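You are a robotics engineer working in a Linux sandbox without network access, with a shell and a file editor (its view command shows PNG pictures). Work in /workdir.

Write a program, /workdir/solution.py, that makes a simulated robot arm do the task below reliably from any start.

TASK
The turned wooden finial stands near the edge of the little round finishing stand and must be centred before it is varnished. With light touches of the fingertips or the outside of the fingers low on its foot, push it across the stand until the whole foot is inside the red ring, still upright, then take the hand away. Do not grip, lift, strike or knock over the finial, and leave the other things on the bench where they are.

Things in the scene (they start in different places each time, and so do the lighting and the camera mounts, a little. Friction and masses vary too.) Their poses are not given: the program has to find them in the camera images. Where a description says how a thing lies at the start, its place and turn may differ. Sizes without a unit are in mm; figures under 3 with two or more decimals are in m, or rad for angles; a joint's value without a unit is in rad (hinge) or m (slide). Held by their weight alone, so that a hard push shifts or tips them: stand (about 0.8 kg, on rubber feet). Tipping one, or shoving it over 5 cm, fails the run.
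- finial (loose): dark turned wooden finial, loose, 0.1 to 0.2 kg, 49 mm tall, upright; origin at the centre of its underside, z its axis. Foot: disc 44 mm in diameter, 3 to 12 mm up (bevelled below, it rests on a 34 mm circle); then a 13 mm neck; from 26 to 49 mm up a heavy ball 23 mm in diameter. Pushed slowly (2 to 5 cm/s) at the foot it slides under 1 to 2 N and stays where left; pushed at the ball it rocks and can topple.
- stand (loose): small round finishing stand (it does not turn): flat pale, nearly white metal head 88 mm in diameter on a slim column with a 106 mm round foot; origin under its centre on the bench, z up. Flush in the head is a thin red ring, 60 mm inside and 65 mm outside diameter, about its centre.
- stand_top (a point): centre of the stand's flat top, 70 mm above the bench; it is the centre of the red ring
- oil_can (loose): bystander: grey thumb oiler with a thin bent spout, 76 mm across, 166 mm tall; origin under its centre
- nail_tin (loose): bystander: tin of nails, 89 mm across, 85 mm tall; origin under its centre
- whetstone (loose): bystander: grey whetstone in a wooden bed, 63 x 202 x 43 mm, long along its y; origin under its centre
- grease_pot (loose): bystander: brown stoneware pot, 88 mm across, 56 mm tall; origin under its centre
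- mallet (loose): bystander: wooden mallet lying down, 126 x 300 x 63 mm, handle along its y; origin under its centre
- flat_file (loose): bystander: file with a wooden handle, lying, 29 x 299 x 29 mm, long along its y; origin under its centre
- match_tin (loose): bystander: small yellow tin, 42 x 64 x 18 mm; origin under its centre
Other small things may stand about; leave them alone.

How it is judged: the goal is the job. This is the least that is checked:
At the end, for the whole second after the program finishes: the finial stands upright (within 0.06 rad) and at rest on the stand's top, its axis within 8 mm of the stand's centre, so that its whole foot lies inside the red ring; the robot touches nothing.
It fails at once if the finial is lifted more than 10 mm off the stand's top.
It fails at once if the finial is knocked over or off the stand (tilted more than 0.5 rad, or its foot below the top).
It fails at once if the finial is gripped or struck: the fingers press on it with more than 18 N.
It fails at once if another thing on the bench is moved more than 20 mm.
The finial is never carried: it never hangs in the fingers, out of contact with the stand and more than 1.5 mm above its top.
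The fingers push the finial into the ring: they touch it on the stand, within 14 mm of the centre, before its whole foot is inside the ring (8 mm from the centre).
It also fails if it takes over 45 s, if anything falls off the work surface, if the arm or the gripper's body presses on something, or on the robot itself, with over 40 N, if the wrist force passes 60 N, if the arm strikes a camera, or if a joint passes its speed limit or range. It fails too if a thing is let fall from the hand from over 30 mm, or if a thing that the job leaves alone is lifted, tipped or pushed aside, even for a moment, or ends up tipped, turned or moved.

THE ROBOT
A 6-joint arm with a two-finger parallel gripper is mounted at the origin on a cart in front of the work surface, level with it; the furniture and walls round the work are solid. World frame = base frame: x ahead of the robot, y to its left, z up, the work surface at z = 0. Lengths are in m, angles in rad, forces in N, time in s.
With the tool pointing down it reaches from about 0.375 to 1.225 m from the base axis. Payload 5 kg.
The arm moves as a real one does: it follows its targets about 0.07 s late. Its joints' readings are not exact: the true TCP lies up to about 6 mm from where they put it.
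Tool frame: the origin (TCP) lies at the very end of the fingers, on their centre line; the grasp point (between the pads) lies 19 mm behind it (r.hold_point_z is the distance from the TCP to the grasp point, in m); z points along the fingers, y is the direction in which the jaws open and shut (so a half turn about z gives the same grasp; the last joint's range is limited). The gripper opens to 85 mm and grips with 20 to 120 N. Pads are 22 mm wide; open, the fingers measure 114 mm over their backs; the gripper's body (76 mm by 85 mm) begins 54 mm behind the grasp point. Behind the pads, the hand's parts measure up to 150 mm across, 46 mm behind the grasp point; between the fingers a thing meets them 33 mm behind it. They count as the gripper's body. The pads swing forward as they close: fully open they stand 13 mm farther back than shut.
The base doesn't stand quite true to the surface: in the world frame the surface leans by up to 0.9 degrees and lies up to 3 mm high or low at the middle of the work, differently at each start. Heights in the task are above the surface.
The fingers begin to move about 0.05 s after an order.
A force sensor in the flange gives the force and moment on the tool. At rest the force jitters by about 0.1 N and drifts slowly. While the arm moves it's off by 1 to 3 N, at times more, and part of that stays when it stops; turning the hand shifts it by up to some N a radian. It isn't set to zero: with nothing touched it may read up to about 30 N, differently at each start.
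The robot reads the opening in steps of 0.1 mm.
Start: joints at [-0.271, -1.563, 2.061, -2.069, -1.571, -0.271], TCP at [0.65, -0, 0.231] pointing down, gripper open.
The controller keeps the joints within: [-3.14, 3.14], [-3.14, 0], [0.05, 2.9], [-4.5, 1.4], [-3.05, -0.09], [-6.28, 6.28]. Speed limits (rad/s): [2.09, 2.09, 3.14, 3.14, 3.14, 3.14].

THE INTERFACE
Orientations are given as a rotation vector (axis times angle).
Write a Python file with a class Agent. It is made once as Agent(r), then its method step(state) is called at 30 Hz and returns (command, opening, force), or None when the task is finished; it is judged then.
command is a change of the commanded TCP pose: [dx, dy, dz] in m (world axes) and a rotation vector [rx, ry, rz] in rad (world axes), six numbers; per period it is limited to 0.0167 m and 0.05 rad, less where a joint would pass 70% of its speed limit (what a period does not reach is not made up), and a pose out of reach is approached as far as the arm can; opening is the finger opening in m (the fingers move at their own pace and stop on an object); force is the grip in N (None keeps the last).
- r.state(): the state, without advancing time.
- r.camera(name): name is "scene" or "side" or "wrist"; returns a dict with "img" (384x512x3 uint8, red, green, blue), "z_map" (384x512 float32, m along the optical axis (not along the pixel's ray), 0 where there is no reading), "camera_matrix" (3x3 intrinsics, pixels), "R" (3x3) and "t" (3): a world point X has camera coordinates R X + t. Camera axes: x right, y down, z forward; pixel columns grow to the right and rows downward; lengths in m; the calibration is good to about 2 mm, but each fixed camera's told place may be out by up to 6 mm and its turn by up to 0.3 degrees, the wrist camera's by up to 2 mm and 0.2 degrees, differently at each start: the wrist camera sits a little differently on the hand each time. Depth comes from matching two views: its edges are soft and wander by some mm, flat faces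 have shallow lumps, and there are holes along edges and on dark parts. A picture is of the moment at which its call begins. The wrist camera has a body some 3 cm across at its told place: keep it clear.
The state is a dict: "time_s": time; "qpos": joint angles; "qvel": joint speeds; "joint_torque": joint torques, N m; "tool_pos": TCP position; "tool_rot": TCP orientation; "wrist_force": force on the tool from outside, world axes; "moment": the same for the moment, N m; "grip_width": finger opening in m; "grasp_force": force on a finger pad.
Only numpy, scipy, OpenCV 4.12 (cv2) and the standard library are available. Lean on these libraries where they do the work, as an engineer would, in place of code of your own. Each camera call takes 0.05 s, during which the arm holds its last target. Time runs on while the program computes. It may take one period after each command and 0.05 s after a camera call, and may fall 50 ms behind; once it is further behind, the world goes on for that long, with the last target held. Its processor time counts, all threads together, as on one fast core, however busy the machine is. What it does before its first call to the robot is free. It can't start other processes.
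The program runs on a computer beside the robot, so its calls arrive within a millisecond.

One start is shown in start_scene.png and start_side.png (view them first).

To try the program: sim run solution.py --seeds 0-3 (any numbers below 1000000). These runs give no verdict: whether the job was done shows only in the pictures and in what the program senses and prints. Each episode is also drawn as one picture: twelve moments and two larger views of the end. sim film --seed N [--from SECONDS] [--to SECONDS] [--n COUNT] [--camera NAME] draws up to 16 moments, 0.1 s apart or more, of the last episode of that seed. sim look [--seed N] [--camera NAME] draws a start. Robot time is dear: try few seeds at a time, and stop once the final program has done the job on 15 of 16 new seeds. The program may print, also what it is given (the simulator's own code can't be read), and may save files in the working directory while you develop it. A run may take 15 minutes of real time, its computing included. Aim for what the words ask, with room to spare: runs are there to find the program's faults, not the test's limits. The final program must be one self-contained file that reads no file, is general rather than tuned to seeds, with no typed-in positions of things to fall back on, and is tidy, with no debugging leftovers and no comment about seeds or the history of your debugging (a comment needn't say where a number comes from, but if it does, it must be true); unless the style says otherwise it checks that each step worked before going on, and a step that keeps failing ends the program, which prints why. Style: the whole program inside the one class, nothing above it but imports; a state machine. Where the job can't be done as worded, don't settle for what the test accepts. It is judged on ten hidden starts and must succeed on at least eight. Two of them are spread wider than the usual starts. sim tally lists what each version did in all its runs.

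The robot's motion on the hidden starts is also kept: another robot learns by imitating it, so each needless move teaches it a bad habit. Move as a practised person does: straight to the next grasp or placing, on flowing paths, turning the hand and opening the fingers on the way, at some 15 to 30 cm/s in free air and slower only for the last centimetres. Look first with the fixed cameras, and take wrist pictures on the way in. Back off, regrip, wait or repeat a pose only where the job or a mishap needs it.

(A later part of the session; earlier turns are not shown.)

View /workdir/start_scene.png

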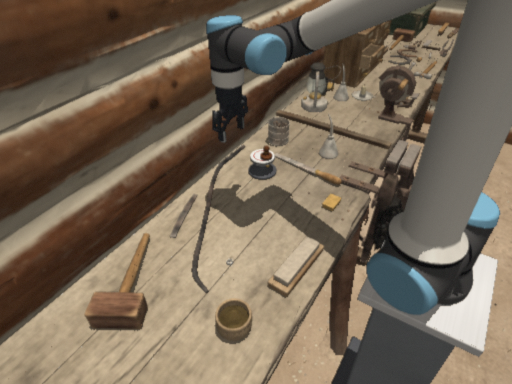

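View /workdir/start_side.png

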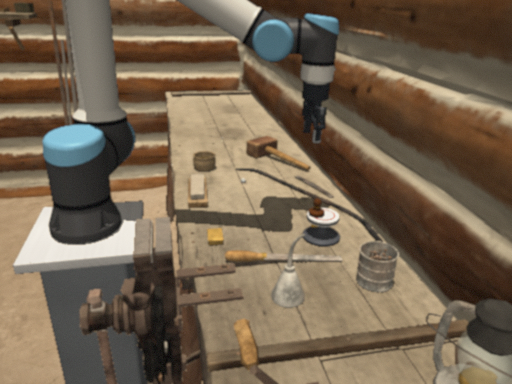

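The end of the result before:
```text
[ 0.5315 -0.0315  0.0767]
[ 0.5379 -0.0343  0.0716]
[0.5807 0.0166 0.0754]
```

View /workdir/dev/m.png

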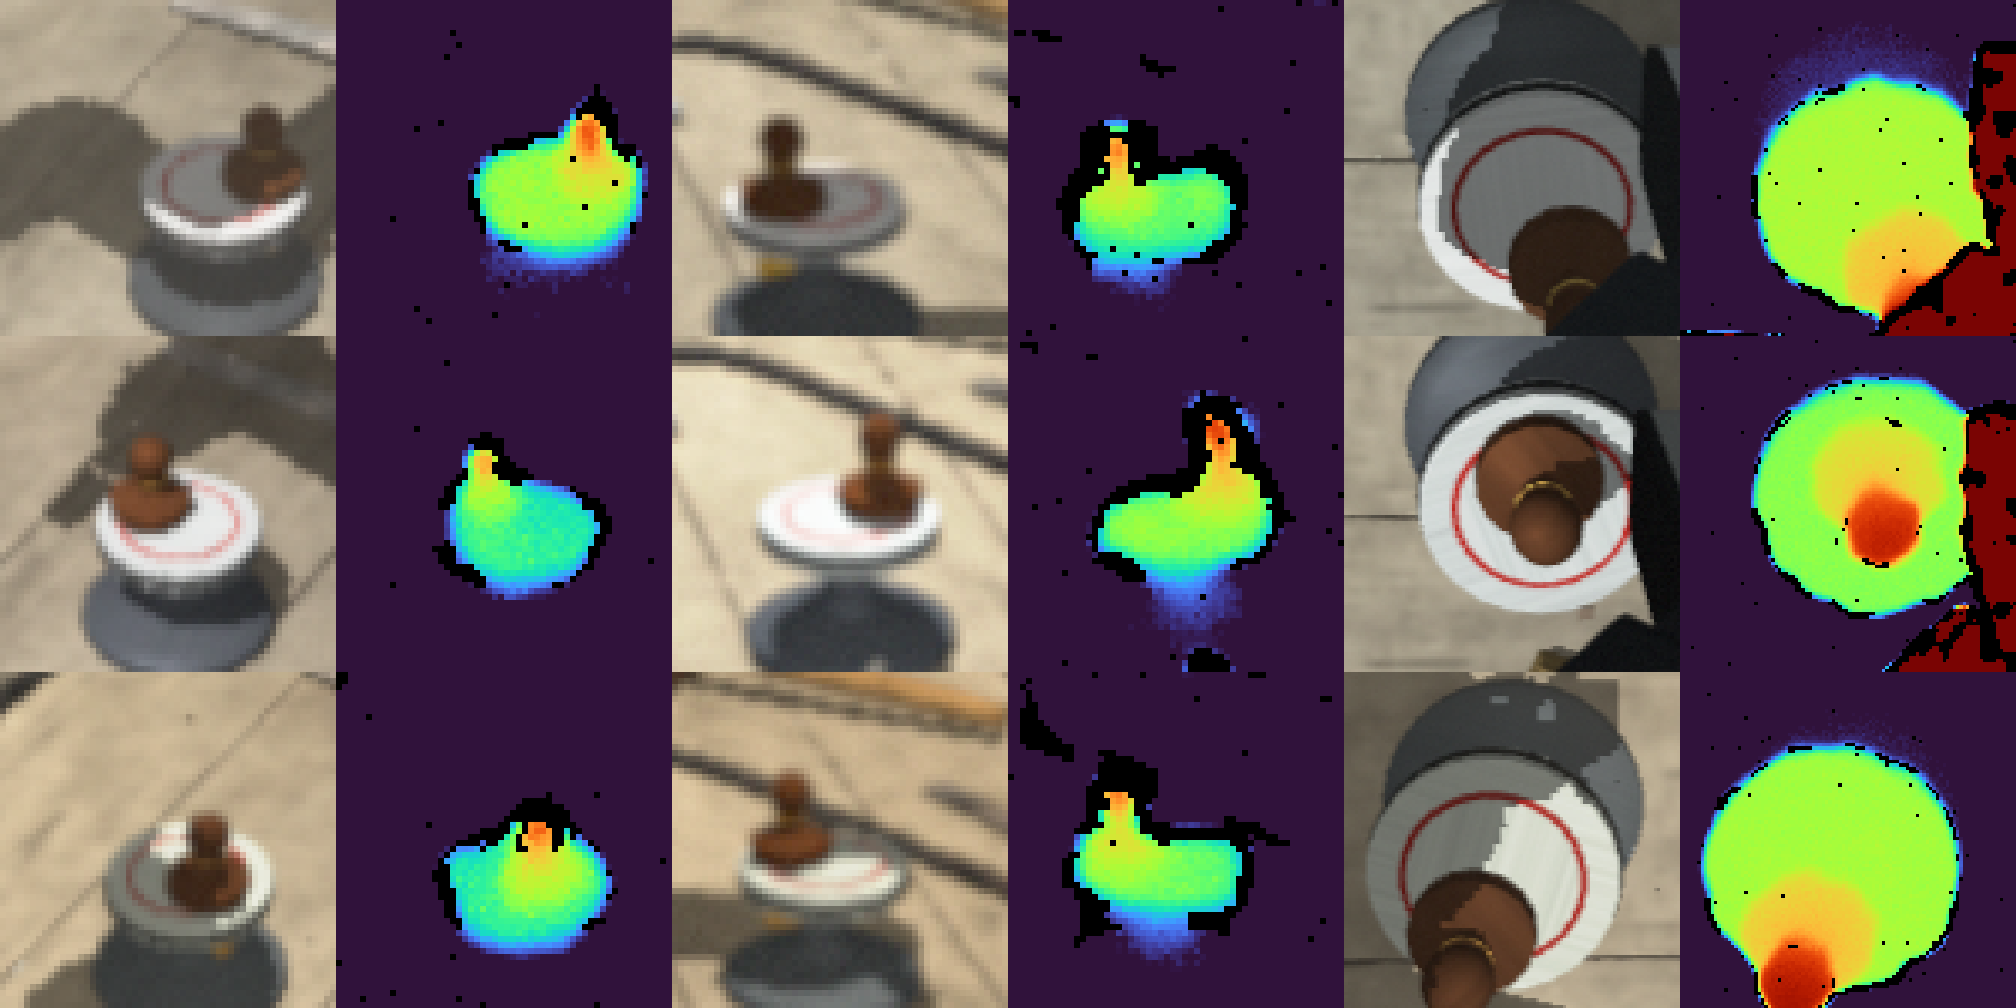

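```bash
cd /workdir; cat > solution.py <<'E'
import cv2
import numpy as np
from scipy.interpolate import CubicHermiteSpline
from scipy.spatial.transform import Rotation


class Agent:
    """Centres the finial on its stand with one slow push low on its foot.

    The hand points down with the fingers nearly shut, so that the edges of the two fingertips
    cradle the round foot. It pushes along the tool's x axis, the side the wrist camera is on,
    which keeps the finial and the ring in view.

    States: locate -> approach (-> hover) -> descend -> push -> withdraw -> done.
    Each state is a method that returns the next state. Units are m, rad, s and N.
    """

    DT = 1 / 30
    UP = np.array([0.0, 0.0, 1.0])

    # The stand and the finial.
    STAND_HEIGHT = 0.070
    HEAD_RADIUS = 0.044
    RING_RADIUS = 0.03125
    FOOT_RADIUS = 0.022
    FOOT_EDGE_HEIGHT = 0.010
    FINIAL_HEIGHT = 0.049

    # The hand. Heights are those of the fingertips above the stand's top.
    OPENING = 0.014
    GRIP = 20.0
    PAD_HALF_WIDTH = 0.011
    CONTACT_DISTANCE = PAD_HALF_WIDTH + np.sqrt(FOOT_RADIUS ** 2 - (OPENING / 2) ** 2)
    PUSH_HEIGHT = 0.0055
    HOVER_HEIGHT = 0.070
    LEAVE_HEIGHT = 0.090
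    HOVER_GAP = 0.016
    ENTRY_GAP = 0.004

    # Motion.
    TRAVEL_SPEED = 0.19
    DESCENT_SPEED = 0.13
    DESCENT_TIME = 0.8
    PUSH_SPEED = 0.025
    TURN_SPEED = 1.47
    TURN_ACCEL = 6.0

    # Checks.
    FORCE_LIMIT = 7.0
    PUSH_TOLERANCE = 0.002
    GOAL_TOLERANCE = 0.0045
    MAX_TRIES = 3
    MAX_MISSES = 6
    TIME_LIMIT = 40.0

    # Top-down grids: a coarse one over the arm's reach, a fine one over the stand.
    MAP_CELL = 0.005
    MAP_ORIGIN = np.array([0.25, -0.60])
    MAP_SHAPE = (160, 240)
    VIEW_CELL = 0.0005
    VIEW_SIZE = 320

    def __init__(self, r):
        self.r = r
        self.ring_kernel = self.contrast_kernel(self.RING_RADIUS, (-0.0013, 0.0013), (-0.004, 0.004))
        self.foot_kernel = self.contrast_kernel(self.FOOT_RADIUS, (-0.003, 0.0), (-0.003, 0.003))
        self.state = self.locate
        self.now = r.state()

        # The commanded pose and the path that it follows.
        self.pos = np.array(self.now["tool_pos"], float)
        self.vel = np.zeros(3)
        self.rot = Rotation.from_rotvec(self.now["tool_rot"])
        self.yaw = self.yaw_goal = self.start_yaw = self.heading(self.rot.apply([1, 0, 0]))
        self.yaw_rate = 0.0
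        self.path = None
        self.clock = 0.0

        # What is known of the work: the ring's centre, the finial's base and the way to push.
        self.centre = self.finial = self.direction = None
        self.upright = True
        self.wrist_mount = None
        self.force_zero = None
        self.looked = False
        self.tries = self.misses = self.nudges = 0

    def step(self, state):
        self.now = state
        if state["time_s"] > self.TIME_LIMIT:
            self.state = self.stop("out of time")
        else:
            self.state = self.state()
        if self.state is None:
            return None
        return self.advance(), self.OPENING, self.GRIP

    # ------------------------------------------------------------------ states

    def locate(self):
        """Find the stand and the finial roughly with the fixed cameras."""
        if not self.look_fixed():
            return self.missed(self.locate, "the fixed cameras show no stand with a finial on it")
        self.misses = 0
        return self.begin_approach()

    def approach(self):
        """Travel and turn to a point above and behind the finial, looking on the way in."""
        if not self.looked and self.time_left() < 0.55 and self.finial_in_view():
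            if self.look_wrist():
                self.looked = True
                self.plan_approach(max(self.time_left(), 0.3))
            else:
                self.misses += 1
        if self.time_left() > self.DT:
            return self.approach
        if self.looked:
            return self.begin_descent()
        self.plan((0.25, self.hover_point() - 0.01 * self.UP, np.zeros(3)))
        return self.hover

    def hover(self):
        """Wait above the stand for a usable wrist picture."""
        if self.time_left() > 0:
            return self.hover
        if not self.look_wrist():
            return self.missed(self.hover, "the wrist camera cannot make out the ring and the finial")
        self.looked = True
        self.plan_approach(0.4)
        return self.approach

    def descend(self):
        """Curve down to just behind the foot, refining the aim with a close picture."""
        if self.blocked():
            return self.begin_withdrawal()
        if not self.looked and self.time_left() < 0.6 * self.DESCENT_TIME:
            self.looked = True
            if not self.look_wrist():
                print("The finial was lost from view on the way down.")
                return self.begin_withdrawal()
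            self.plan_descent(self.time_left())
        if self.time_left() > self.DT:
            return self.descend
        self.looked = False
        self.plan_push(self.behind(self.centre, 0.0, self.PUSH_HEIGHT))
        return self.push

    def push(self):
        """Slide the finial to the centre; correct the aim once it moves and check at the end."""
        if self.blocked():
            return self.begin_withdrawal()
        if not self.looked and self.time_left() < 0.55:
            self.looked = True
            before = self.finial
            if self.look_wrist() and (self.finial - before) @ self.direction > 0.002:
                self.plan_push(self.push_goal())
        if self.time_left() > -self.DT:
            return self.push
        if self.look_wrist() and self.upright and self.nudges < self.MAX_TRIES:
            ahead = (self.centre - self.finial) @ self.direction
            if ahead > max(self.PUSH_TOLERANCE, 0.8 * self.offset()):
                self.nudges += 1
                self.plan_push(self.push_goal())
                return self.push
        return self.begin_withdrawal()

    def withdraw(self):
        """Back off and rise, then check the result with the hand clear."""
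        if self.time_left() > 0:
            return self.withdraw
        if not self.look_wrist():
            return self.missed(self.withdraw, "the finial cannot be seen on the stand")
        if not self.upright:
            return self.missed(self.withdraw, "the finial is not upright")
        if self.offset() < self.GOAL_TOLERANCE:
            print(f"Done: the finial stands {1000 * self.offset():.1f} mm from the centre.")
            return None
        if self.tries >= self.MAX_TRIES:
            return self.stop(f"the finial is still {1000 * self.offset():.1f} mm off after {self.tries} tries")
        return self.begin_approach()

    # ------------------------------------------------------------------ transitions

    def begin_approach(self):
        self.tries += 1
        self.nudges = 0
        self.looked = False
        self.plan_approach(0.7)
        return self.approach

    def begin_descent(self):
        self.misses = 0
        self.looked = False
        self.force_zero = np.array(self.now["wrist_force"], float)
        self.plan_descent(self.DESCENT_TIME)
        return self.descend

    def begin_withdrawal(self):
        back = -self.direction
        clear = self.pos + 0.009 * back + 0.007 * self.UP
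        away = self.pos + 0.022 * back
        away[2] = self.centre[2] + self.LEAVE_HEIGHT
        self.vel = np.zeros(3)
        self.plan((0.25, clear, 0.045 * back + 0.08 * self.UP), (0.55, away, np.zeros(3)))
        return self.withdraw

    def missed(self, state, reason):
        """Repeat a state whose picture was of no use, unless that keeps happening."""
        self.misses += 1
        return state if self.misses < self.MAX_MISSES else self.stop(reason)

    @staticmethod
    def stop(reason):
        print(f"Giving up: {reason}.")
        return None

    def blocked(self):
        """True if the hand meets much more resistance than the sliding finial gives."""
        force = np.linalg.norm(self.now["wrist_force"] - self.force_zero)
        if force > self.FORCE_LIMIT:
            print(f"Unexpected force of {force:.1f} N: backing off.")
        return force > self.FORCE_LIMIT

    # ------------------------------------------------------------------ motion

    def aim(self):
        """Point the tool's x axis from the finial to the centre, turning the short way."""
        angle = self.heading(self.centre - self.finial)
        self.direction = np.array([np.cos(angle), np.sin(angle), 0.0])
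        self.yaw_goal = self.yaw + (angle - self.yaw + np.pi) % (2 * np.pi) - np.pi
        wound = self.yaw_goal - self.start_yaw
        if abs(wound) > 1.5 * np.pi:    # keep the last joint within its range
            self.yaw_goal -= np.sign(wound) * 2 * np.pi

    def behind(self, base, gap, height):
        """The TCP position that leaves a gap to the foot of a finial standing at base."""
        return base - (self.CONTACT_DISTANCE + gap) * self.direction + height * self.UP

    def hover_point(self):
        return self.behind(self.finial, self.HOVER_GAP, self.HOVER_HEIGHT)

    def push_goal(self):
        """Where the TCP, now touching the finial, has to go to bring it to the centre."""
        goal = self.now["tool_pos"] + self.centre - self.finial
        goal[2] = self.centre[2] + self.PUSH_HEIGHT
        return goal

    def plan_approach(self, least_time):
        self.aim()
        goal = self.hover_point()
        duration = max(least_time, np.linalg.norm(goal - self.pos) / self.TRAVEL_SPEED,
                       abs(self.yaw_goal - self.yaw) / self.TURN_SPEED)
        sink = np.clip(2 * (self.pos[2] - goal[2]) / duration, 0.0, self.DESCENT_SPEED)
        self.plan((duration, goal, -sink * self.UP))

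    def plan_descent(self, duration):
        self.aim()
        entry = self.behind(self.finial, self.ENTRY_GAP, self.PUSH_HEIGHT)
        self.plan((duration, entry, self.PUSH_SPEED * self.direction))

    def plan_push(self, goal):
        """Go straight to the goal at the pushing speed, easing off over the last 3 mm."""
        distance = np.linalg.norm(goal - self.pos)
        along = (goal - self.pos) / max(distance, 1e-6)
        ease = min(0.003, distance / 2)
        self.plan((max((distance - ease) / self.PUSH_SPEED, self.DT), goal - ease * along, self.PUSH_SPEED * along),
                  (max(2 * ease / self.PUSH_SPEED, self.DT), goal, np.zeros(3)))

    def plan(self, *legs):
        """Lay a smooth path from the present command through (duration, position, velocity) legs."""
        durations, points, velocities = zip((0.0, self.pos, self.vel), *legs)
        self.path = CubicHermiteSpline(np.cumsum(durations), points, velocities)
        self.clock = 0.0

    def time_left(self):
        return self.path.x[-1] - self.clock

    def advance(self):
        """Move the commanded pose on by one period and return its change."""
        if self.path is None:
            return np.zeros(6)
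        self.clock += self.DT
        t = min(self.clock, self.path.x[-1])
        move = self.path(t) - self.pos
        move *= min(1.0, 0.016 / max(np.linalg.norm(move), 1e-9))
        self.pos, self.vel = self.pos + move, self.path(t, 1)

        error = self.yaw_goal - self.yaw
        rate = np.sign(error) * min(self.TURN_SPEED, np.sqrt(self.TURN_ACCEL * abs(error)), 10 * abs(error))
        self.yaw_rate += np.clip(rate - self.yaw_rate, -self.TURN_ACCEL * self.DT, self.TURN_ACCEL * self.DT)
        self.yaw += self.yaw_rate * self.DT
        return np.r_[move, 0.0, 0.0, self.yaw_rate * self.DT]

    @staticmethod
    def heading(vector):
        return np.arctan2(vector[1], vector[0])

    def offset(self):
        return np.linalg.norm(self.centre - self.finial)

    # ------------------------------------------------------------------ fixed cameras

    def look_fixed(self):
        """Find a free-standing pale disc at the stand's height with dark wood on it."""
        views = [self.raised_points(self.r.camera(name)) for name in ("scene", "side")]
        views = [view for view in views if view is not None]
        if not views:
            return False
        points, height, pale, wood = (np.concatenate(part) for part in zip(*views))
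        pale_area = self.area_within(points[pale], self.HEAD_RADIUS)
        wood_area = self.area_within(points[wood], self.HEAD_RADIUS)
        clutter = self.area_within(points, 0.080) - self.area_within(points, 0.060)
        score = np.minimum(pale_area, 3 * wood_area) + 0.3 * pale_area * (wood_area > 2e-4) - clutter
        if score.max() < 1e-3:
            return False
        spot = self.MAP_ORIGIN + self.MAP_CELL * (np.array(np.unravel_index(score.argmax(), score.shape)) + 0.5)

        centres, finials = [], []
        for points, height, pale, wood in views:
            near = np.linalg.norm(points[:, :2] - spot, axis=1) < 0.065
            if (near & pale).sum() < 30 or (near & wood).sum() < 10:
                continue
            middle, _ = cv2.minEnclosingCircle(points[near & (pale | wood), :2].astype(np.float32))
            top = np.median(points[near, 2] - height[near]) + self.STAND_HEIGHT
            centres.append([*middle, top])
            finials.append([*np.median(points[near & wood, :2], axis=0), top])
        if not centres:
            return False
        self.centre, self.finial = np.mean(centres, axis=0), np.mean(finials, axis=0)
        return True

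    def raised_points(self, shot):
        """Points about as high as the stand's head and the finial: (xyz, height, pale, wood)."""
        points, colours = self.cloud(shot, 1)
        cells = (points[:, :2] - self.MAP_ORIGIN) / self.MAP_CELL
        inside = ((cells >= 0) & (cells < self.MAP_SHAPE)).all(axis=1)
        points, colours = points[inside], colours[inside]
        bench, plane = points[::10], np.zeros(3)
        for band in (0.025, 0.010, 0.005):
            flat = bench[abs(bench[:, 2] - bench[:, :2] @ plane[:2] - plane[2]) < band]
            if len(flat) < 100:
                return None
            plane = np.linalg.lstsq(np.c_[flat[:, :2], np.ones(len(flat))], flat[:, 2], rcond=None)[0]
        height = points[:, 2] - points[:, :2] @ plane[:2] - plane[2]
        keep = (height > self.STAND_HEIGHT - 0.018) & (height < self.STAND_HEIGHT + self.FINIAL_HEIGHT + 0.01)
        points, colours, height = points[keep], colours[keep], height[keep]
        pale = self.is_pale(colours) & (height < self.STAND_HEIGHT + 0.012)
        wood = (self.woodness(colours) > 0.5) & (height > self.STAND_HEIGHT - 0.005)
        return points, height, pale, wood

    def area_within(self, points, radius):
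        """For each map cell, the area that the points cover within a radius of it."""
        grid = np.zeros(self.MAP_SHAPE, np.float32)
        grid[tuple(((points[:, :2] - self.MAP_ORIGIN) / self.MAP_CELL).astype(int).T)] = self.MAP_CELL ** 2
        disc = self.radii(radius, self.MAP_CELL) <= radius
        return cv2.filter2D(grid, -1, disc.astype(np.float32), borderType=cv2.BORDER_CONSTANT)

    # ------------------------------------------------------------------ wrist camera

    def finial_in_view(self):
        """True if the finial is below the hand on the camera's side, not hidden by the fingers."""
        x, y, z = Rotation.from_rotvec(self.now["tool_rot"]).inv().apply(self.finial - self.now["tool_pos"])
        return self.FOOT_RADIUS + self.PAD_HALF_WIDTH - 0.3 * z < x < 0.1 and abs(y) < 0.1

    def look_wrist(self):
        """Measure the ring and the finial's foot in one wrist picture; False if either is unclear."""
        shot = self.r.camera("wrist")
        points, colours = self.cloud(shot, 2)
        near = np.linalg.norm(points[:, :2] - self.centre[:2], axis=1) < 0.07
        points, colours = points[near], colours[near]
        head = self.is_pale(colours) & (abs(points[:, 2] - self.centre[2]) < 0.02)
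        if head.sum() < 100:
            return False
        top = np.median(points[head, 2])

        ring, ring_score = self.match(shot, top, self.redness, self.ring_kernel)
        foot, foot_score = self.match(shot, top + self.FOOT_EDGE_HEIGHT, self.woodness, self.foot_kernel)
        if ring_score < 0.12 or foot_score < 0.35 or np.linalg.norm(ring - foot) > self.HEAD_RADIUS:
            return False
        self.centre, self.finial = np.r_[ring, top], np.r_[foot, top]

        crown = points[(self.woodness(colours) > 0.5) & (points[:, 2] > top + self.FINIAL_HEIGHT - 0.010)]
        self.upright = len(crown) > 5 and np.linalg.norm(np.median(crown[:, :2], axis=0) - foot) < 0.008
        return True

    def match(self, shot, z, feature, kernel):
        """Best place (xy, score) of a kernel in the picture as projected on the level plane at z."""
        corner = self.centre[:2] - self.VIEW_CELL * self.VIEW_SIZE / 2
        to_world = np.array([[self.VIEW_CELL, 0, corner[0]], [0, self.VIEW_CELL, corner[1]], [0, 0, z]])
        to_camera = shot["R"] @ to_world + np.outer(shot["t"], self.UP)
        view = cv2.warpPerspective(shot["img"], shot["camera_matrix"] @ to_camera, (self.VIEW_SIZE,) * 2,
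                                   flags=cv2.INTER_LINEAR | cv2.WARP_INVERSE_MAP)
        response = cv2.matchTemplate(feature(view), kernel, cv2.TM_CCORR)
        _, score, _, cell = cv2.minMaxLoc(response)
        return corner + self.VIEW_CELL * (np.array(cell) + len(kernel) // 2), score

    def contrast_kernel(self, radius, band, surround):
        """Mean over a circular band minus the mean over the rest of a wider band round it."""
        distance = self.radii(radius + surround[1], self.VIEW_CELL) - radius
        inner = (distance >= band[0]) & (distance <= band[1])
        outer = (distance >= surround[0]) & (distance <= surround[1]) & ~inner
        return (inner / inner.sum() - outer / outer.sum()).astype(np.float32)

    # ------------------------------------------------------------------ pictures

    @staticmethod
    def radii(radius, cell):
        """Distance from the middle for each cell of a square grid that holds the given radius."""
        n = int(np.ceil(radius / cell))
        return cell * np.hypot(*np.mgrid[-n:n + 1, -n:n + 1])

    @staticmethod
    def cloud(shot, stride):
        """World points and colours of the pixels that have a depth reading."""
        v, u = (stride * index for index in np.nonzero(shot["z_map"][::stride, ::stride]))
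        k, z = shot["camera_matrix"], shot["z_map"][v, u]
        local = np.stack([(u - k[0, 2]) / k[0, 0] * z, (v - k[1, 2]) / k[1, 1] * z, z], axis=1)
        return (local - shot["t"]) @ shot["R"], shot["img"][v, u]

    @staticmethod
    def is_pale(colours):
        """White metal, in light or in shadow."""
        high, low = colours.max(axis=-1), colours.min(axis=-1)
        return (high > 55) & (low > 0.75 * high)

    @staticmethod
    def woodness(colours):
        """0 to 1: how much a colour is the finial's saturated brown, in light or in shadow."""
        red, green, blue = np.moveaxis(colours.astype(np.float32), -1, 0)
        warm = np.clip(((red - blue) / (red + blue + 10) - 0.15) / 0.15, 0, 1)
        not_yellow = np.clip(((red - green) / (red + green + 10) - 0.06) / 0.06, 0, 1)
        return warm * not_yellow

    @staticmethod
    def redness(colours):
        """0 to 1: how much a colour is the ring's red rather than white or brown."""
        red, green, blue = np.moveaxis(colours.astype(np.float32), -1, 0)
        return np.clip((red - green - 2 * abs(green - blue)) / (red + 10) / 0.4, 0, 1)
E
cat > dev/off.py <<'E'
import sys,pickle,glob,time,numpy as np,cv2
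cv2.setNumThreads(1)
sys.path.insert(0,'.');from solution import Agent
np.set_printoptions(precision=4,suppress=True)
for f in sorted(glob.glob('dev/p_*.pkl')):
    d=pickle.load(open(f,'rb'))
    class R:
        state=lambda s:d['st']
        camera=lambda s,n:d[n]
    a=Agent(R());t=time.time();print(a.look_fixed(),a.centre,a.finial-a.centre,time.time()-t)
    m=a.match
    def mm(*x): r=m(*x);print('   ',r);return r
    a.match=mm
    t=time.time();print(a.look_wrist(),a.centre,a.finial-a.centre,a.upright,time.time()-t)
E
OMP_NUM_THREADS=1 python3 dev/off.py
```

```text
True [ 0.5145 -0.0408  0.0704] [-0.0288 -0.0065  0.    ] 0.06435298919677734
    (array([ 0.516 , -0.0413]), 0.5639998912811279)
    (array([ 0.5005, -0.0508]), 0.4703822135925293)
True [ 0.516  -0.0413  0.0769] [-0.0155 -0.0095  0.    ] False 0.011584997177124023
True [ 0.5386 -0.0399  0.0661] [ 0.0147 -0.0001  0.    ] 0.051874637603759766
    (array([ 0.5381, -0.0439]), 0.6100403666496277)
    (array([ 0.5556, -0.0414]), 0.6232582330703735)
True [ 0.5381 -0.0439  0.0716] [0.0175 0.0025 0.    ] True 0.007916927337646484
True [0.5764 0.0201 0.0661] [-0.0269  0.0058  0.    ] 0.048265933990478516
    (array([0.5669, 0.0241]), 0.5393404960632324)
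    (array([0.5519, 0.0306]), 0.6253139972686768)
True [0.5669 0.0241 0.0754] [-0.015   0.0065  0.    ] True 0.008210420608520508
```

```bash
cd /workdir; cat > dev/tail.py <<'E'

import pickle
Base = Agent
class Rec:
    def __init__(s, r): s.r=r; s.shots=[]; s.hold_point_z=r.hold_point_z
    def state(s): return s.r.state()
    def camera(s, n):
        st=s.r.state(); c=s.r.camera(n); s.shots.append((n,st,c)); return c
class Agent(Base):
    def __init__(s, r):
        Base.__init__(s, Rec(r)); s.log=[]; s.sc=[]; s.meas=[]
        np.set_printoptions(precision=1,suppress=True)
    def match(s,*a):
        x=Base.match(s,*a); s.sc.append(round(x[1],2)); return x
    def look_fixed(s):
        ok=Base.look_fixed(s)
        if ok: print('fixed',s.centre*1e3,(s.finial-s.centre)*1e3)
        return ok
    def look_wrist(s):
        s.sc=[]; ok=Base.look_wrist(s)
        rel=Rotation.from_rotvec(s.now['tool_rot']).inv().apply(s.finial-s.now['tool_pos'])
        print('%.2f'%s.now['time_s'],s.state.__name__,ok,s.sc,s.centre*1e3,(s.finial-s.centre)[:2]*1e3,'tool',rel*1e3,s.upright)
        s.meas.append((s.centre,s.finial))
        return ok
    def step(s, st):
        n=s.state.__name__; p=s.pos.copy(); y=s.yaw
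        o=Base.step(s,st); s.log.append((n,st,p,y))
        if o is None:
            F=[np.linalg.norm(l[1]['wrist_force']-s.force_zero) for l in s.log if l[0] in('descend','push')]
            print('t',st['time_s'],'Fmax',max(F or [0]),'turn',s.yaw)
            pickle.dump((s.log,s.r.shots,s.meas),open('/workdir/dev/l_%d.pkl'%int(abs(s.r.shots[0][2]['t'][0])*1e6),'wb'))
        return o
E
cat solution.py dev/tail.py > dev/run.py; sim run dev/run.py --seeds 0-1
```

```text
seed 0: ran (5.72 s)
  peaks (forces smoothed over 0.04 s; joint_speed as a share of its limit): {'wrist_N': 3.39, 'joint_speed': 0.37}
  printed:
    fixed [514.5 -39.7  70.5] [-28.9  -7.    0. ]
    1.03 approach True [0.6, 0.72] [515.5 -39.7  76.4] [-18. -10.] tool [ 10.2   7.  108.1] True
    1.72 descend True [0.63, 0.77] [515.5 -39.7  76.1] [-18.5 -10. ] tool [46.3 -2.  40. ] True
    2.83 push True [0.64, 0.68] [515.5 -40.2  76. ] [-11.  -6.] tool [30.8  0.5  5.6] True
    3.48 push True [0.77, 0.72] [516.  -40.2  76. ] [-0.5  0. ] tool [30.8  0.4  5.6] True
    4.37 withdraw True [0.83, 0.73] [515.  -39.7  76.2] [0. 0.] tool [52.1 -0.6 89. ] True
    Done: the finial stands 0.0 mm from the centre.
    t 4.3667 Fmax 2.169045071138294 turn 0.4955516734858285
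seed 1: ran (5.25 s)
  peaks (forces smoothed over 0.04 s; joint_speed as a share of its limit): {'wrist_N': 3.59, 'joint_speed': 0.3}
  printed:
    fixed [575.1  20.5  66.1] [-25.6   4.8   0. ]
    0.77 approach True [0.54, 0.6] [566.6  25.5  74.8] [-16.    6.5] tool [  2.4  -8.6 107.7] True
    1.42 descend True [0.55, 0.49] [567.1  26.   74.2] [-15.    6.5] tool [50.4  2.  44. ] True
    2.33 push True [0.59, 0.6] [567.6  25.5  73.9] [-12.    6.5] tool [30.9 -0.9  5.8] True
    3.02 push True [0.72, 0.64] [567.6  25.5  73.9] [0.5 0.5] tool [31.3 -1.6  5.5] True
    3.90 withdraw True [0.73, 0.39] [567.1  26.   74.7] [ 1.5 -0.5] tool [53.3 -1.2 88.4] True
    Done: the finial stands 1.6 mm from the centre.
    t 3.9 Fmax 2.1881494080227055 turn -0.40890782895091665
seed 0 drawn, picture: /workdir/pics/film_5_0.png
seed 1 drawn, picture: /workdir/pics/film_5_1.png
2 run
```

View /workdir/pics/film_5_1.png

```bash
cd /workdir; cat > dev/w.py <<'E'
import sys,pickle,glob,os,numpy as np,cv2
sys.path.insert(0,'.');from solution import Agent
fs=sorted(glob.glob('dev/l_*.pkl'),key=os.path.getmtime)[-int(sys.argv[1]):]
rows=[]
for f in fs:
    log,shots,meas=pickle.load(open(f,'rb'));a=[]
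    for (n,st,c),(C,F) in zip([s for s in shots if s[0]=='wrist'],meas):
        pr=lambda X:(lambda p:p[:2]/p[2])(c['camera_matrix']@(c['R']@X+c['t']))
        u,v=pr(C);S=1.9;M=np.array([[S,0,200-S*u],[0,S,190-S*v]])
        im=cv2.warpAffine(np.ascontiguousarray(c['img'][...,::-1]),M,(400,400))
        for X,r in((C,.03125),(F+[0,0,.01],.022)):
            for t in np.arange(0,6.28,.3):
                cv2.circle(im,tuple((M@np.r_[pr(X+r*np.array([np.cos(t),np.sin(t),0])),1]).round().astype(int).tolist()),1,(0,255,0),-1)
        a.append(im)
    a=(a+[a[0]*0]*5)[:5];rows.append(np.hstack(a))
cv2.imwrite('dev/m.png',np.vstack(rows))
E
python3 dev/w.py 2
```

View /workdir/dev/m.png

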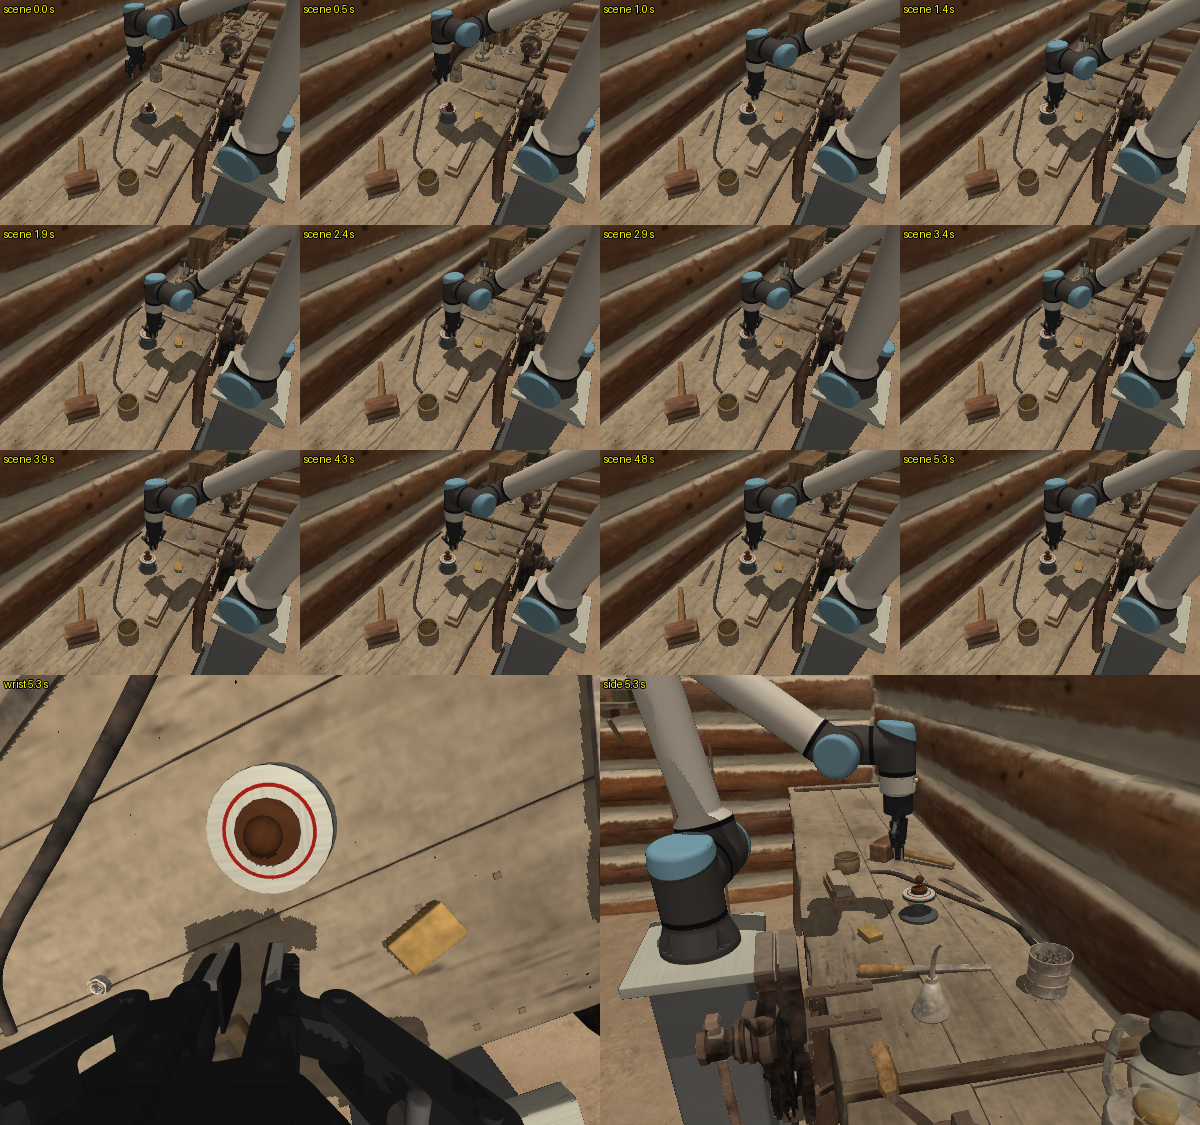

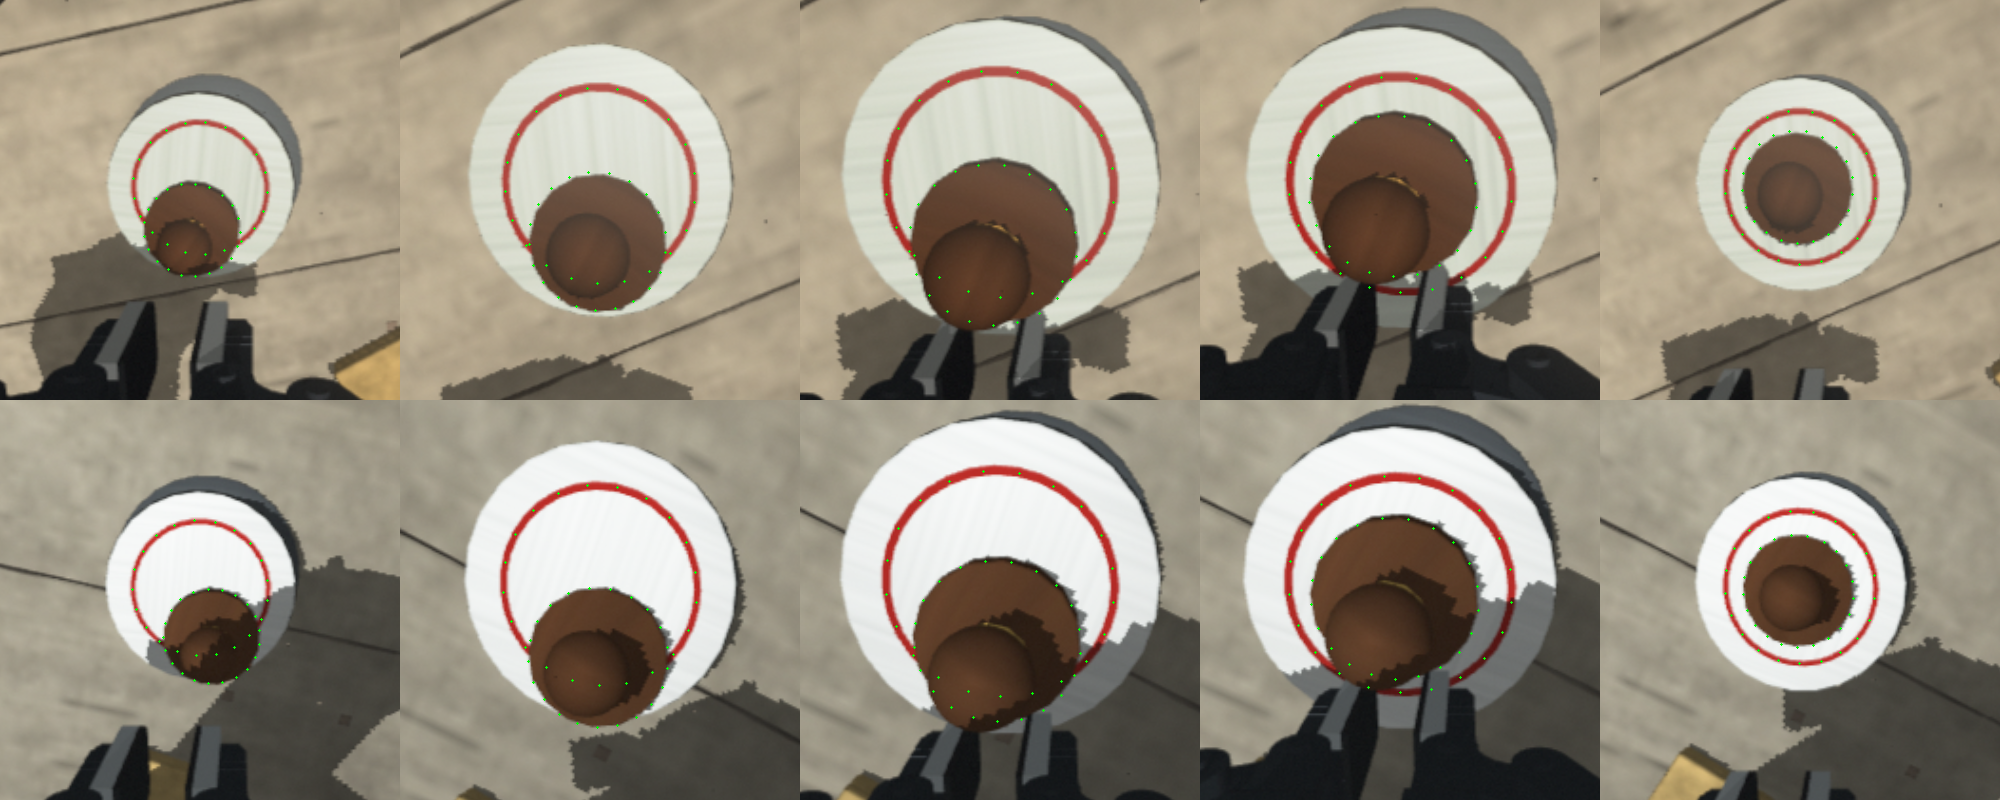

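```bash
cd /workdir; cat > dev/c.py <<'E'
import sys,pickle,glob,os,numpy as np,cv2
sys.path.insert(0,'.');from solution import Agent
np.set_printoptions(precision=2,suppress=True,linewidth=200)
for f in sorted(glob.glob('dev/l_*.pkl'),key=os.path.getmtime):
    log,shots,meas=pickle.load(open(f,'rb'))
    for (n,st,c),(C,F) in zip([s for s in shots if s[0]=='wrist'],meas):
        P,col=Agent.cloud(c,1);col=col.astype(float);d=np.linalg.norm(P[:,:2]-F[:2],axis=1)
        w=col[(d<.019)&(d>.013)&(P[:,2]<C[2]+.02)];h=col[(np.linalg.norm(P[:,:2]-C[:2],axis=1)<.04)&(d>.026)]
        q=lambda w:(np.percentile((w[:,0]-w[:,1])/(w[:,0]+w[:,1]+10),[5,50,95]),np.percentile((w[:,0]-w[:,2])/(w[:,0]+w[:,2]+10),[5,50,95]))
        print(np.median(w,0),*q(w),np.median(h,0))
t=np.array([l[1]['time_s'] for l in log]);p=np.array([l[1]['tool_pos'] for l in log])
for i in range(1,len(log),2): print('%.2f'%t[i],log[i][0],(p[i]-meas[0][0])*1e3,'v %.0f'%(np.linalg.norm(p[i]-p[i-1])/(t[i]-t[i-1])*1e3),(log[i][2]-p[i])*1e3,log[i][1]['wrist_force']-log[0][1]['wrist_force'],'%.4f'%log[i][1]['grip_width'])
E
python3 dev/c.py
```

```text
[99.  70.  51.5] [0.15 0.16 0.19] [0.27 0.29 0.34] [26. 28. 29.]
[102.  76.  60.] [0.12 0.14 0.17] [0.22 0.25 0.3 ] [220. 223. 211.]
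[95. 66. 50.] [0.15 0.17 0.2 ] [0.27 0.3  0.35] [215. 219. 205.]
[97. 67. 50.] [0.16 0.17 0.2 ] [0.28 0.31 0.35] [178. 114. 107.]
[103.  78.  62.] [0.12 0.13 0.14] [0.21 0.24 0.26] [21. 22. 24.]
[91. 61. 40.] [0.15 0.19 0.2 ] [0.29 0.35 0.37] [239. 241. 241.]
[87. 58. 38.] [0.16 0.19 0.2 ] [0.31 0.36 0.38] [241. 244. 243.]
[90. 59. 39.] [0.16 0.19 0.2 ] [0.3  0.36 0.38] [236. 239. 238.]
[92. 61. 41.] [0.16 0.19 0.2 ] [0.29 0.36 0.37] [113. 112. 111.]
[90. 60. 40.] [0.17 0.19 0.2 ] [0.31 0.36 0.37] [22. 24. 26.]
0.13 approach [134.48  39.64 154.95] v 0 [-0.44 -0.12 -0.08] [ 0.07 -0.14  0.2 ] 0.0854
0.20 approach [133.65  39.34 154.85] v 20 [-3.02 -0.76 -0.6 ] [ 0.27  0.71 -0.09] 0.0798
0.27 approach [130.16  38.39 154.13] v 68 [-5.98 -1.59 -1.12] [ 1.03  0.1  -0.04] 0.0710
0.33 approach [123.8   36.62 152.94] v 113 [-8.72 -2.32 -1.74] [0.07 0.82 0.36] 0.0615
0.40 approach [114.74  34.11 151.15] v 154 [-11.02  -2.93  -2.33] [-0.59  0.52  0.78] 0.0516
0.47 approach [103.39  30.97 148.78] v 188 [-12.91  -3.43  -2.89] [-0.64  0.53 -0.  ] 0.0413
0.53 approach [ 90.16  27.32 145.85] v 218 [-14.42  -3.84  -3.43] [-0.98  1.13 -0.91] 0.0309
0.60 approach [ 75.46  23.26 142.4 ] v 240 [-15.55  -4.13  -3.96] [-1.56  0.07  0.19] 0.0203
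0.67 approach [ 59.64  18.92 138.42] v 256 [-16.28  -4.35  -4.47] [-1.46  0.77  0.54] 0.0142
0.73 approach [ 43.11  14.36 133.93] v 268 [-16.63  -4.43  -4.93] [-1.99 -0.04 -0.05] 0.0140
0.80 approach [ 26.26   9.74 128.96] v 274 [-16.59  -4.43  -5.38] [-2.02  0.51 -0.07] 0.0140
0.87 approach [  9.5    5.14 123.56] v 272 [-16.22  -4.34  -5.84] [-1.91 -0.29 -0.42] 0.0140
0.93 approach [ -6.85   0.67 117.66] v 268 [-15.41  -4.15  -6.22] [-2.02 -0.05 -0.9 ] 0.0140
1.00 approach [-22.31  -3.58 111.37] v 256 [-14.26  -3.84  -6.63] [-1.84  0.3  -0.43] 0.0140
1.12 approach [-42.37  -8.61 101.48] v 176 [-6.4  -2.78 -3.63] [-1.77  2.05 -0.74] 0.0140
1.18 approach [-48.88 -12.1   97.63] v 143 [-7.14 -5.34 -6.  ] [-1.52  0.85  0.92] 0.0140
1.25 approach [-55.49 -17.67  91.64] v 156 [-3.77 -6.63 -6.  ] [-3.48  0.63  0.17] 0.0140
1.32 approach [-58.93 -24.18  85.46] v 140 [-1.11 -5.97 -6.24] [-4.22  0.13 -0.31] 0.0140
1.38 approach [-59.82 -29.8   79.03] v 126 [-0.03 -3.34 -7.34] [-2.93  0.17  0.48] 0.0140
1.45 descend [-59.7 -32.9  71.6] v 122 [ 0.07 -1.   -8.19] [-3.33 -1.26  0.52] 0.0140
1.52 descend [-59.51 -33.97  63.39] v 125 [ 0.24 -0.32 -8.13] [-3.37  0.25  0.18] 0.0140
1.58 descend [-59.19 -34.32  55.2 ] v 122 [ 0.41 -0.02 -7.86] [-3.45  0.34  0.39] 0.0140
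1.65 descend [-58.69 -34.3   47.28] v 118 [ 0.53  0.2  -7.51] [-3.26  0.44  0.44] 0.0140
1.72 descend [-58.06 -34.09  39.76] v 110 [ 0.64  0.47 -7.1 ] [-3.28  0.46  0.  ] 0.0140
1.83 descend [-57.37 -33.43  31.32] v 52 [ 0.76  0.51 -5.2 ] [-3.68 -0.34  1.18] 0.0140
1.90 descend [-56.45 -32.92  26.08] v 87 [ 0.71  0.88 -5.82] [-3.28 -0.23  0.29] 0.0140
1.97 descend [-55.68 -32.03  20.31] v 87 [ 0.87  0.99 -5.14] [-3.15 -0.37 -0.16] 0.0140
2.03 descend [-54.81 -31.    15.21] v 76 [ 1.01  1.02 -4.2 ] [-3.24  0.22 -0.09] 0.0140
2.10 descend [-53.84 -29.93  11.02] v 63 [ 1.16  1.   -3.15] [-3.9  -0.23 -0.1 ] 0.0140
2.17 descend [-52.72 -28.86   7.92] v 48 [ 1.29  0.94 -2.02] [-3.97 -0.06 -0.53] 0.0140
2.23 descend [-51.5  -27.87   5.96] v 34 [ 1.45  0.82 -0.74] [-4.14  0.17 -0.38] 0.0140
2.30 push [-50.1  -26.99   5.27] v 26 [ 1.52  0.73 -0.05] [-4.21  0.27 -0.03] 0.0140
2.37 push [-48.6  -26.2    5.18] v 26 [1.49 0.74 0.05] [-4.27 -0.15 -0.5 ] 0.0140
2.43 push [-47.08 -25.44   5.21] v 26 [1.44 0.76 0.01] [-4.01 -0.28 -0.24] 0.0140
2.50 push [-45.6  -24.66   5.23] v 25 [ 1.42  0.78 -0.01] [-4.53 -0.64 -0.02] 0.0140
2.57 push [-44.16 -23.87   5.22] v 25 [1.45 0.78 0.  ] [-4.03 -0.68  0.15] 0.0140
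2.63 push [-42.7  -23.06   5.23] v 25 [ 1.45  0.77 -0.  ] [-4.26 -0.35  0.13] 0.0140
2.70 push [-41.23 -22.29   5.22] v 25 [1.45 0.79 0.  ] [-4.2  -0.19 -0.33] 0.0140
2.77 push [-39.78 -21.48   5.22] v 25 [1.46 0.77 0.01] [-3.94  0.03 -0.3 ] 0.0140
2.83 push [-38.3  -20.71   5.23] v 25 [ 1.45  0.79 -0.01] [-4.16 -0.42  0.22] 0.0140
2.95 push [-36.59 -19.76   5.22] v 13 [ 1.21  0.64 -0.  ] [-4.41 -0.54  0.29] 0.0140
3.02 push [-35.34 -19.09   5.21] v 23 [ 1.42  0.76 -0.01] [-4.58 -1.09  0.6 ] 0.0140
3.08 push [-33.9  -18.34   5.22] v 24 [ 1.44  0.81 -0.03] [-3.82 -0.3   0.25] 0.0140
3.15 push [-32.42 -17.53   5.21] v 25 [ 1.43  0.8  -0.03] [-4.   -0.71 -0.3 ] 0.0140
3.22 push [-30.96 -16.74   5.2 ] v 25 [ 1.42  0.8  -0.04] [-4.2  -0.83  0.7 ] 0.0140
3.28 push [-29.56 -15.95   5.18] v 23 [ 1.16  0.64 -0.03] [-4.37 -0.52  0.57] 0.0140
3.35 push [-28.42 -15.37   5.18] v 18 [ 0.77  0.46 -0.03] [-4.31 -0.68  0.81] 0.0140
3.42 push [-27.67 -14.96   5.18] v 11 [ 0.35  0.24 -0.04] [-4.3  -0.48  0.41] 0.0140
3.48 push [-27.34 -14.77   5.18] v 4 [ 0.05  0.06 -0.03] [-4.57 -0.42  0.64] 0.0140
3.60 withdraw [-27.4  -14.84   5.18] v 5 [-0.77 -0.34  0.15] [-4.08 -0.03 -0.22] 0.0140
3.67 withdraw [-28.41 -15.32   5.45] v 23 [-1.93 -1.04  0.89] [-3.48  0.04 -0.58] 0.0140
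3.73 withdraw [-30.53 -16.42   6.52] v 45 [-2.59 -1.44  2.34] [-3.23  0.16 -1.03] 0.0140
3.80 withdraw [-33.29 -17.83   9.1 ] v 66 [-2.58 -1.51  4.5 ] [-3.29 -0.31 -0.93] 0.0140
3.87 withdraw [-36.06 -19.22  14.  ] v 95 [-2.23 -1.44  7.75] [-3.41 -0.07 -1.84] 0.0140
3.93 withdraw [-38.55 -20.53  22.02] v 139 [-1.9  -1.29 10.62] [-4.31  0.29 -2.17] 0.0140
4.00 withdraw [-40.61 -21.72  32.81] v 174 [-1.68 -1.1  12.3 ] [-4.46  0.47 -1.17] 0.0140
4.07 withdraw [-42.36 -22.76  45.18] v 192 [-1.47 -0.89 12.79] [-3.68 -0.35  0.49] 0.0140
4.13 withdraw [-43.76 -23.65  58.  ] v 193 [-1.29 -0.65 12.04] [-3.47 -1.8  -0.11] 0.0140
4.20 withdraw [-44.87 -24.34  70.02] v 177 [-1.06 -0.44 10.1 ] [-3.29 -0.55  0.85] 0.0140
4.27 withdraw [-45.67 -24.86  80.02] v 141 [-0.8  -0.21  7.02] [-3.5  -0.64  0.76] 0.0140
4.33 withdraw [-46.1  -25.18  86.86] v 88 [-0.55  0.01  2.75] [-4.16 -0.15  0.96] 0.0140
```

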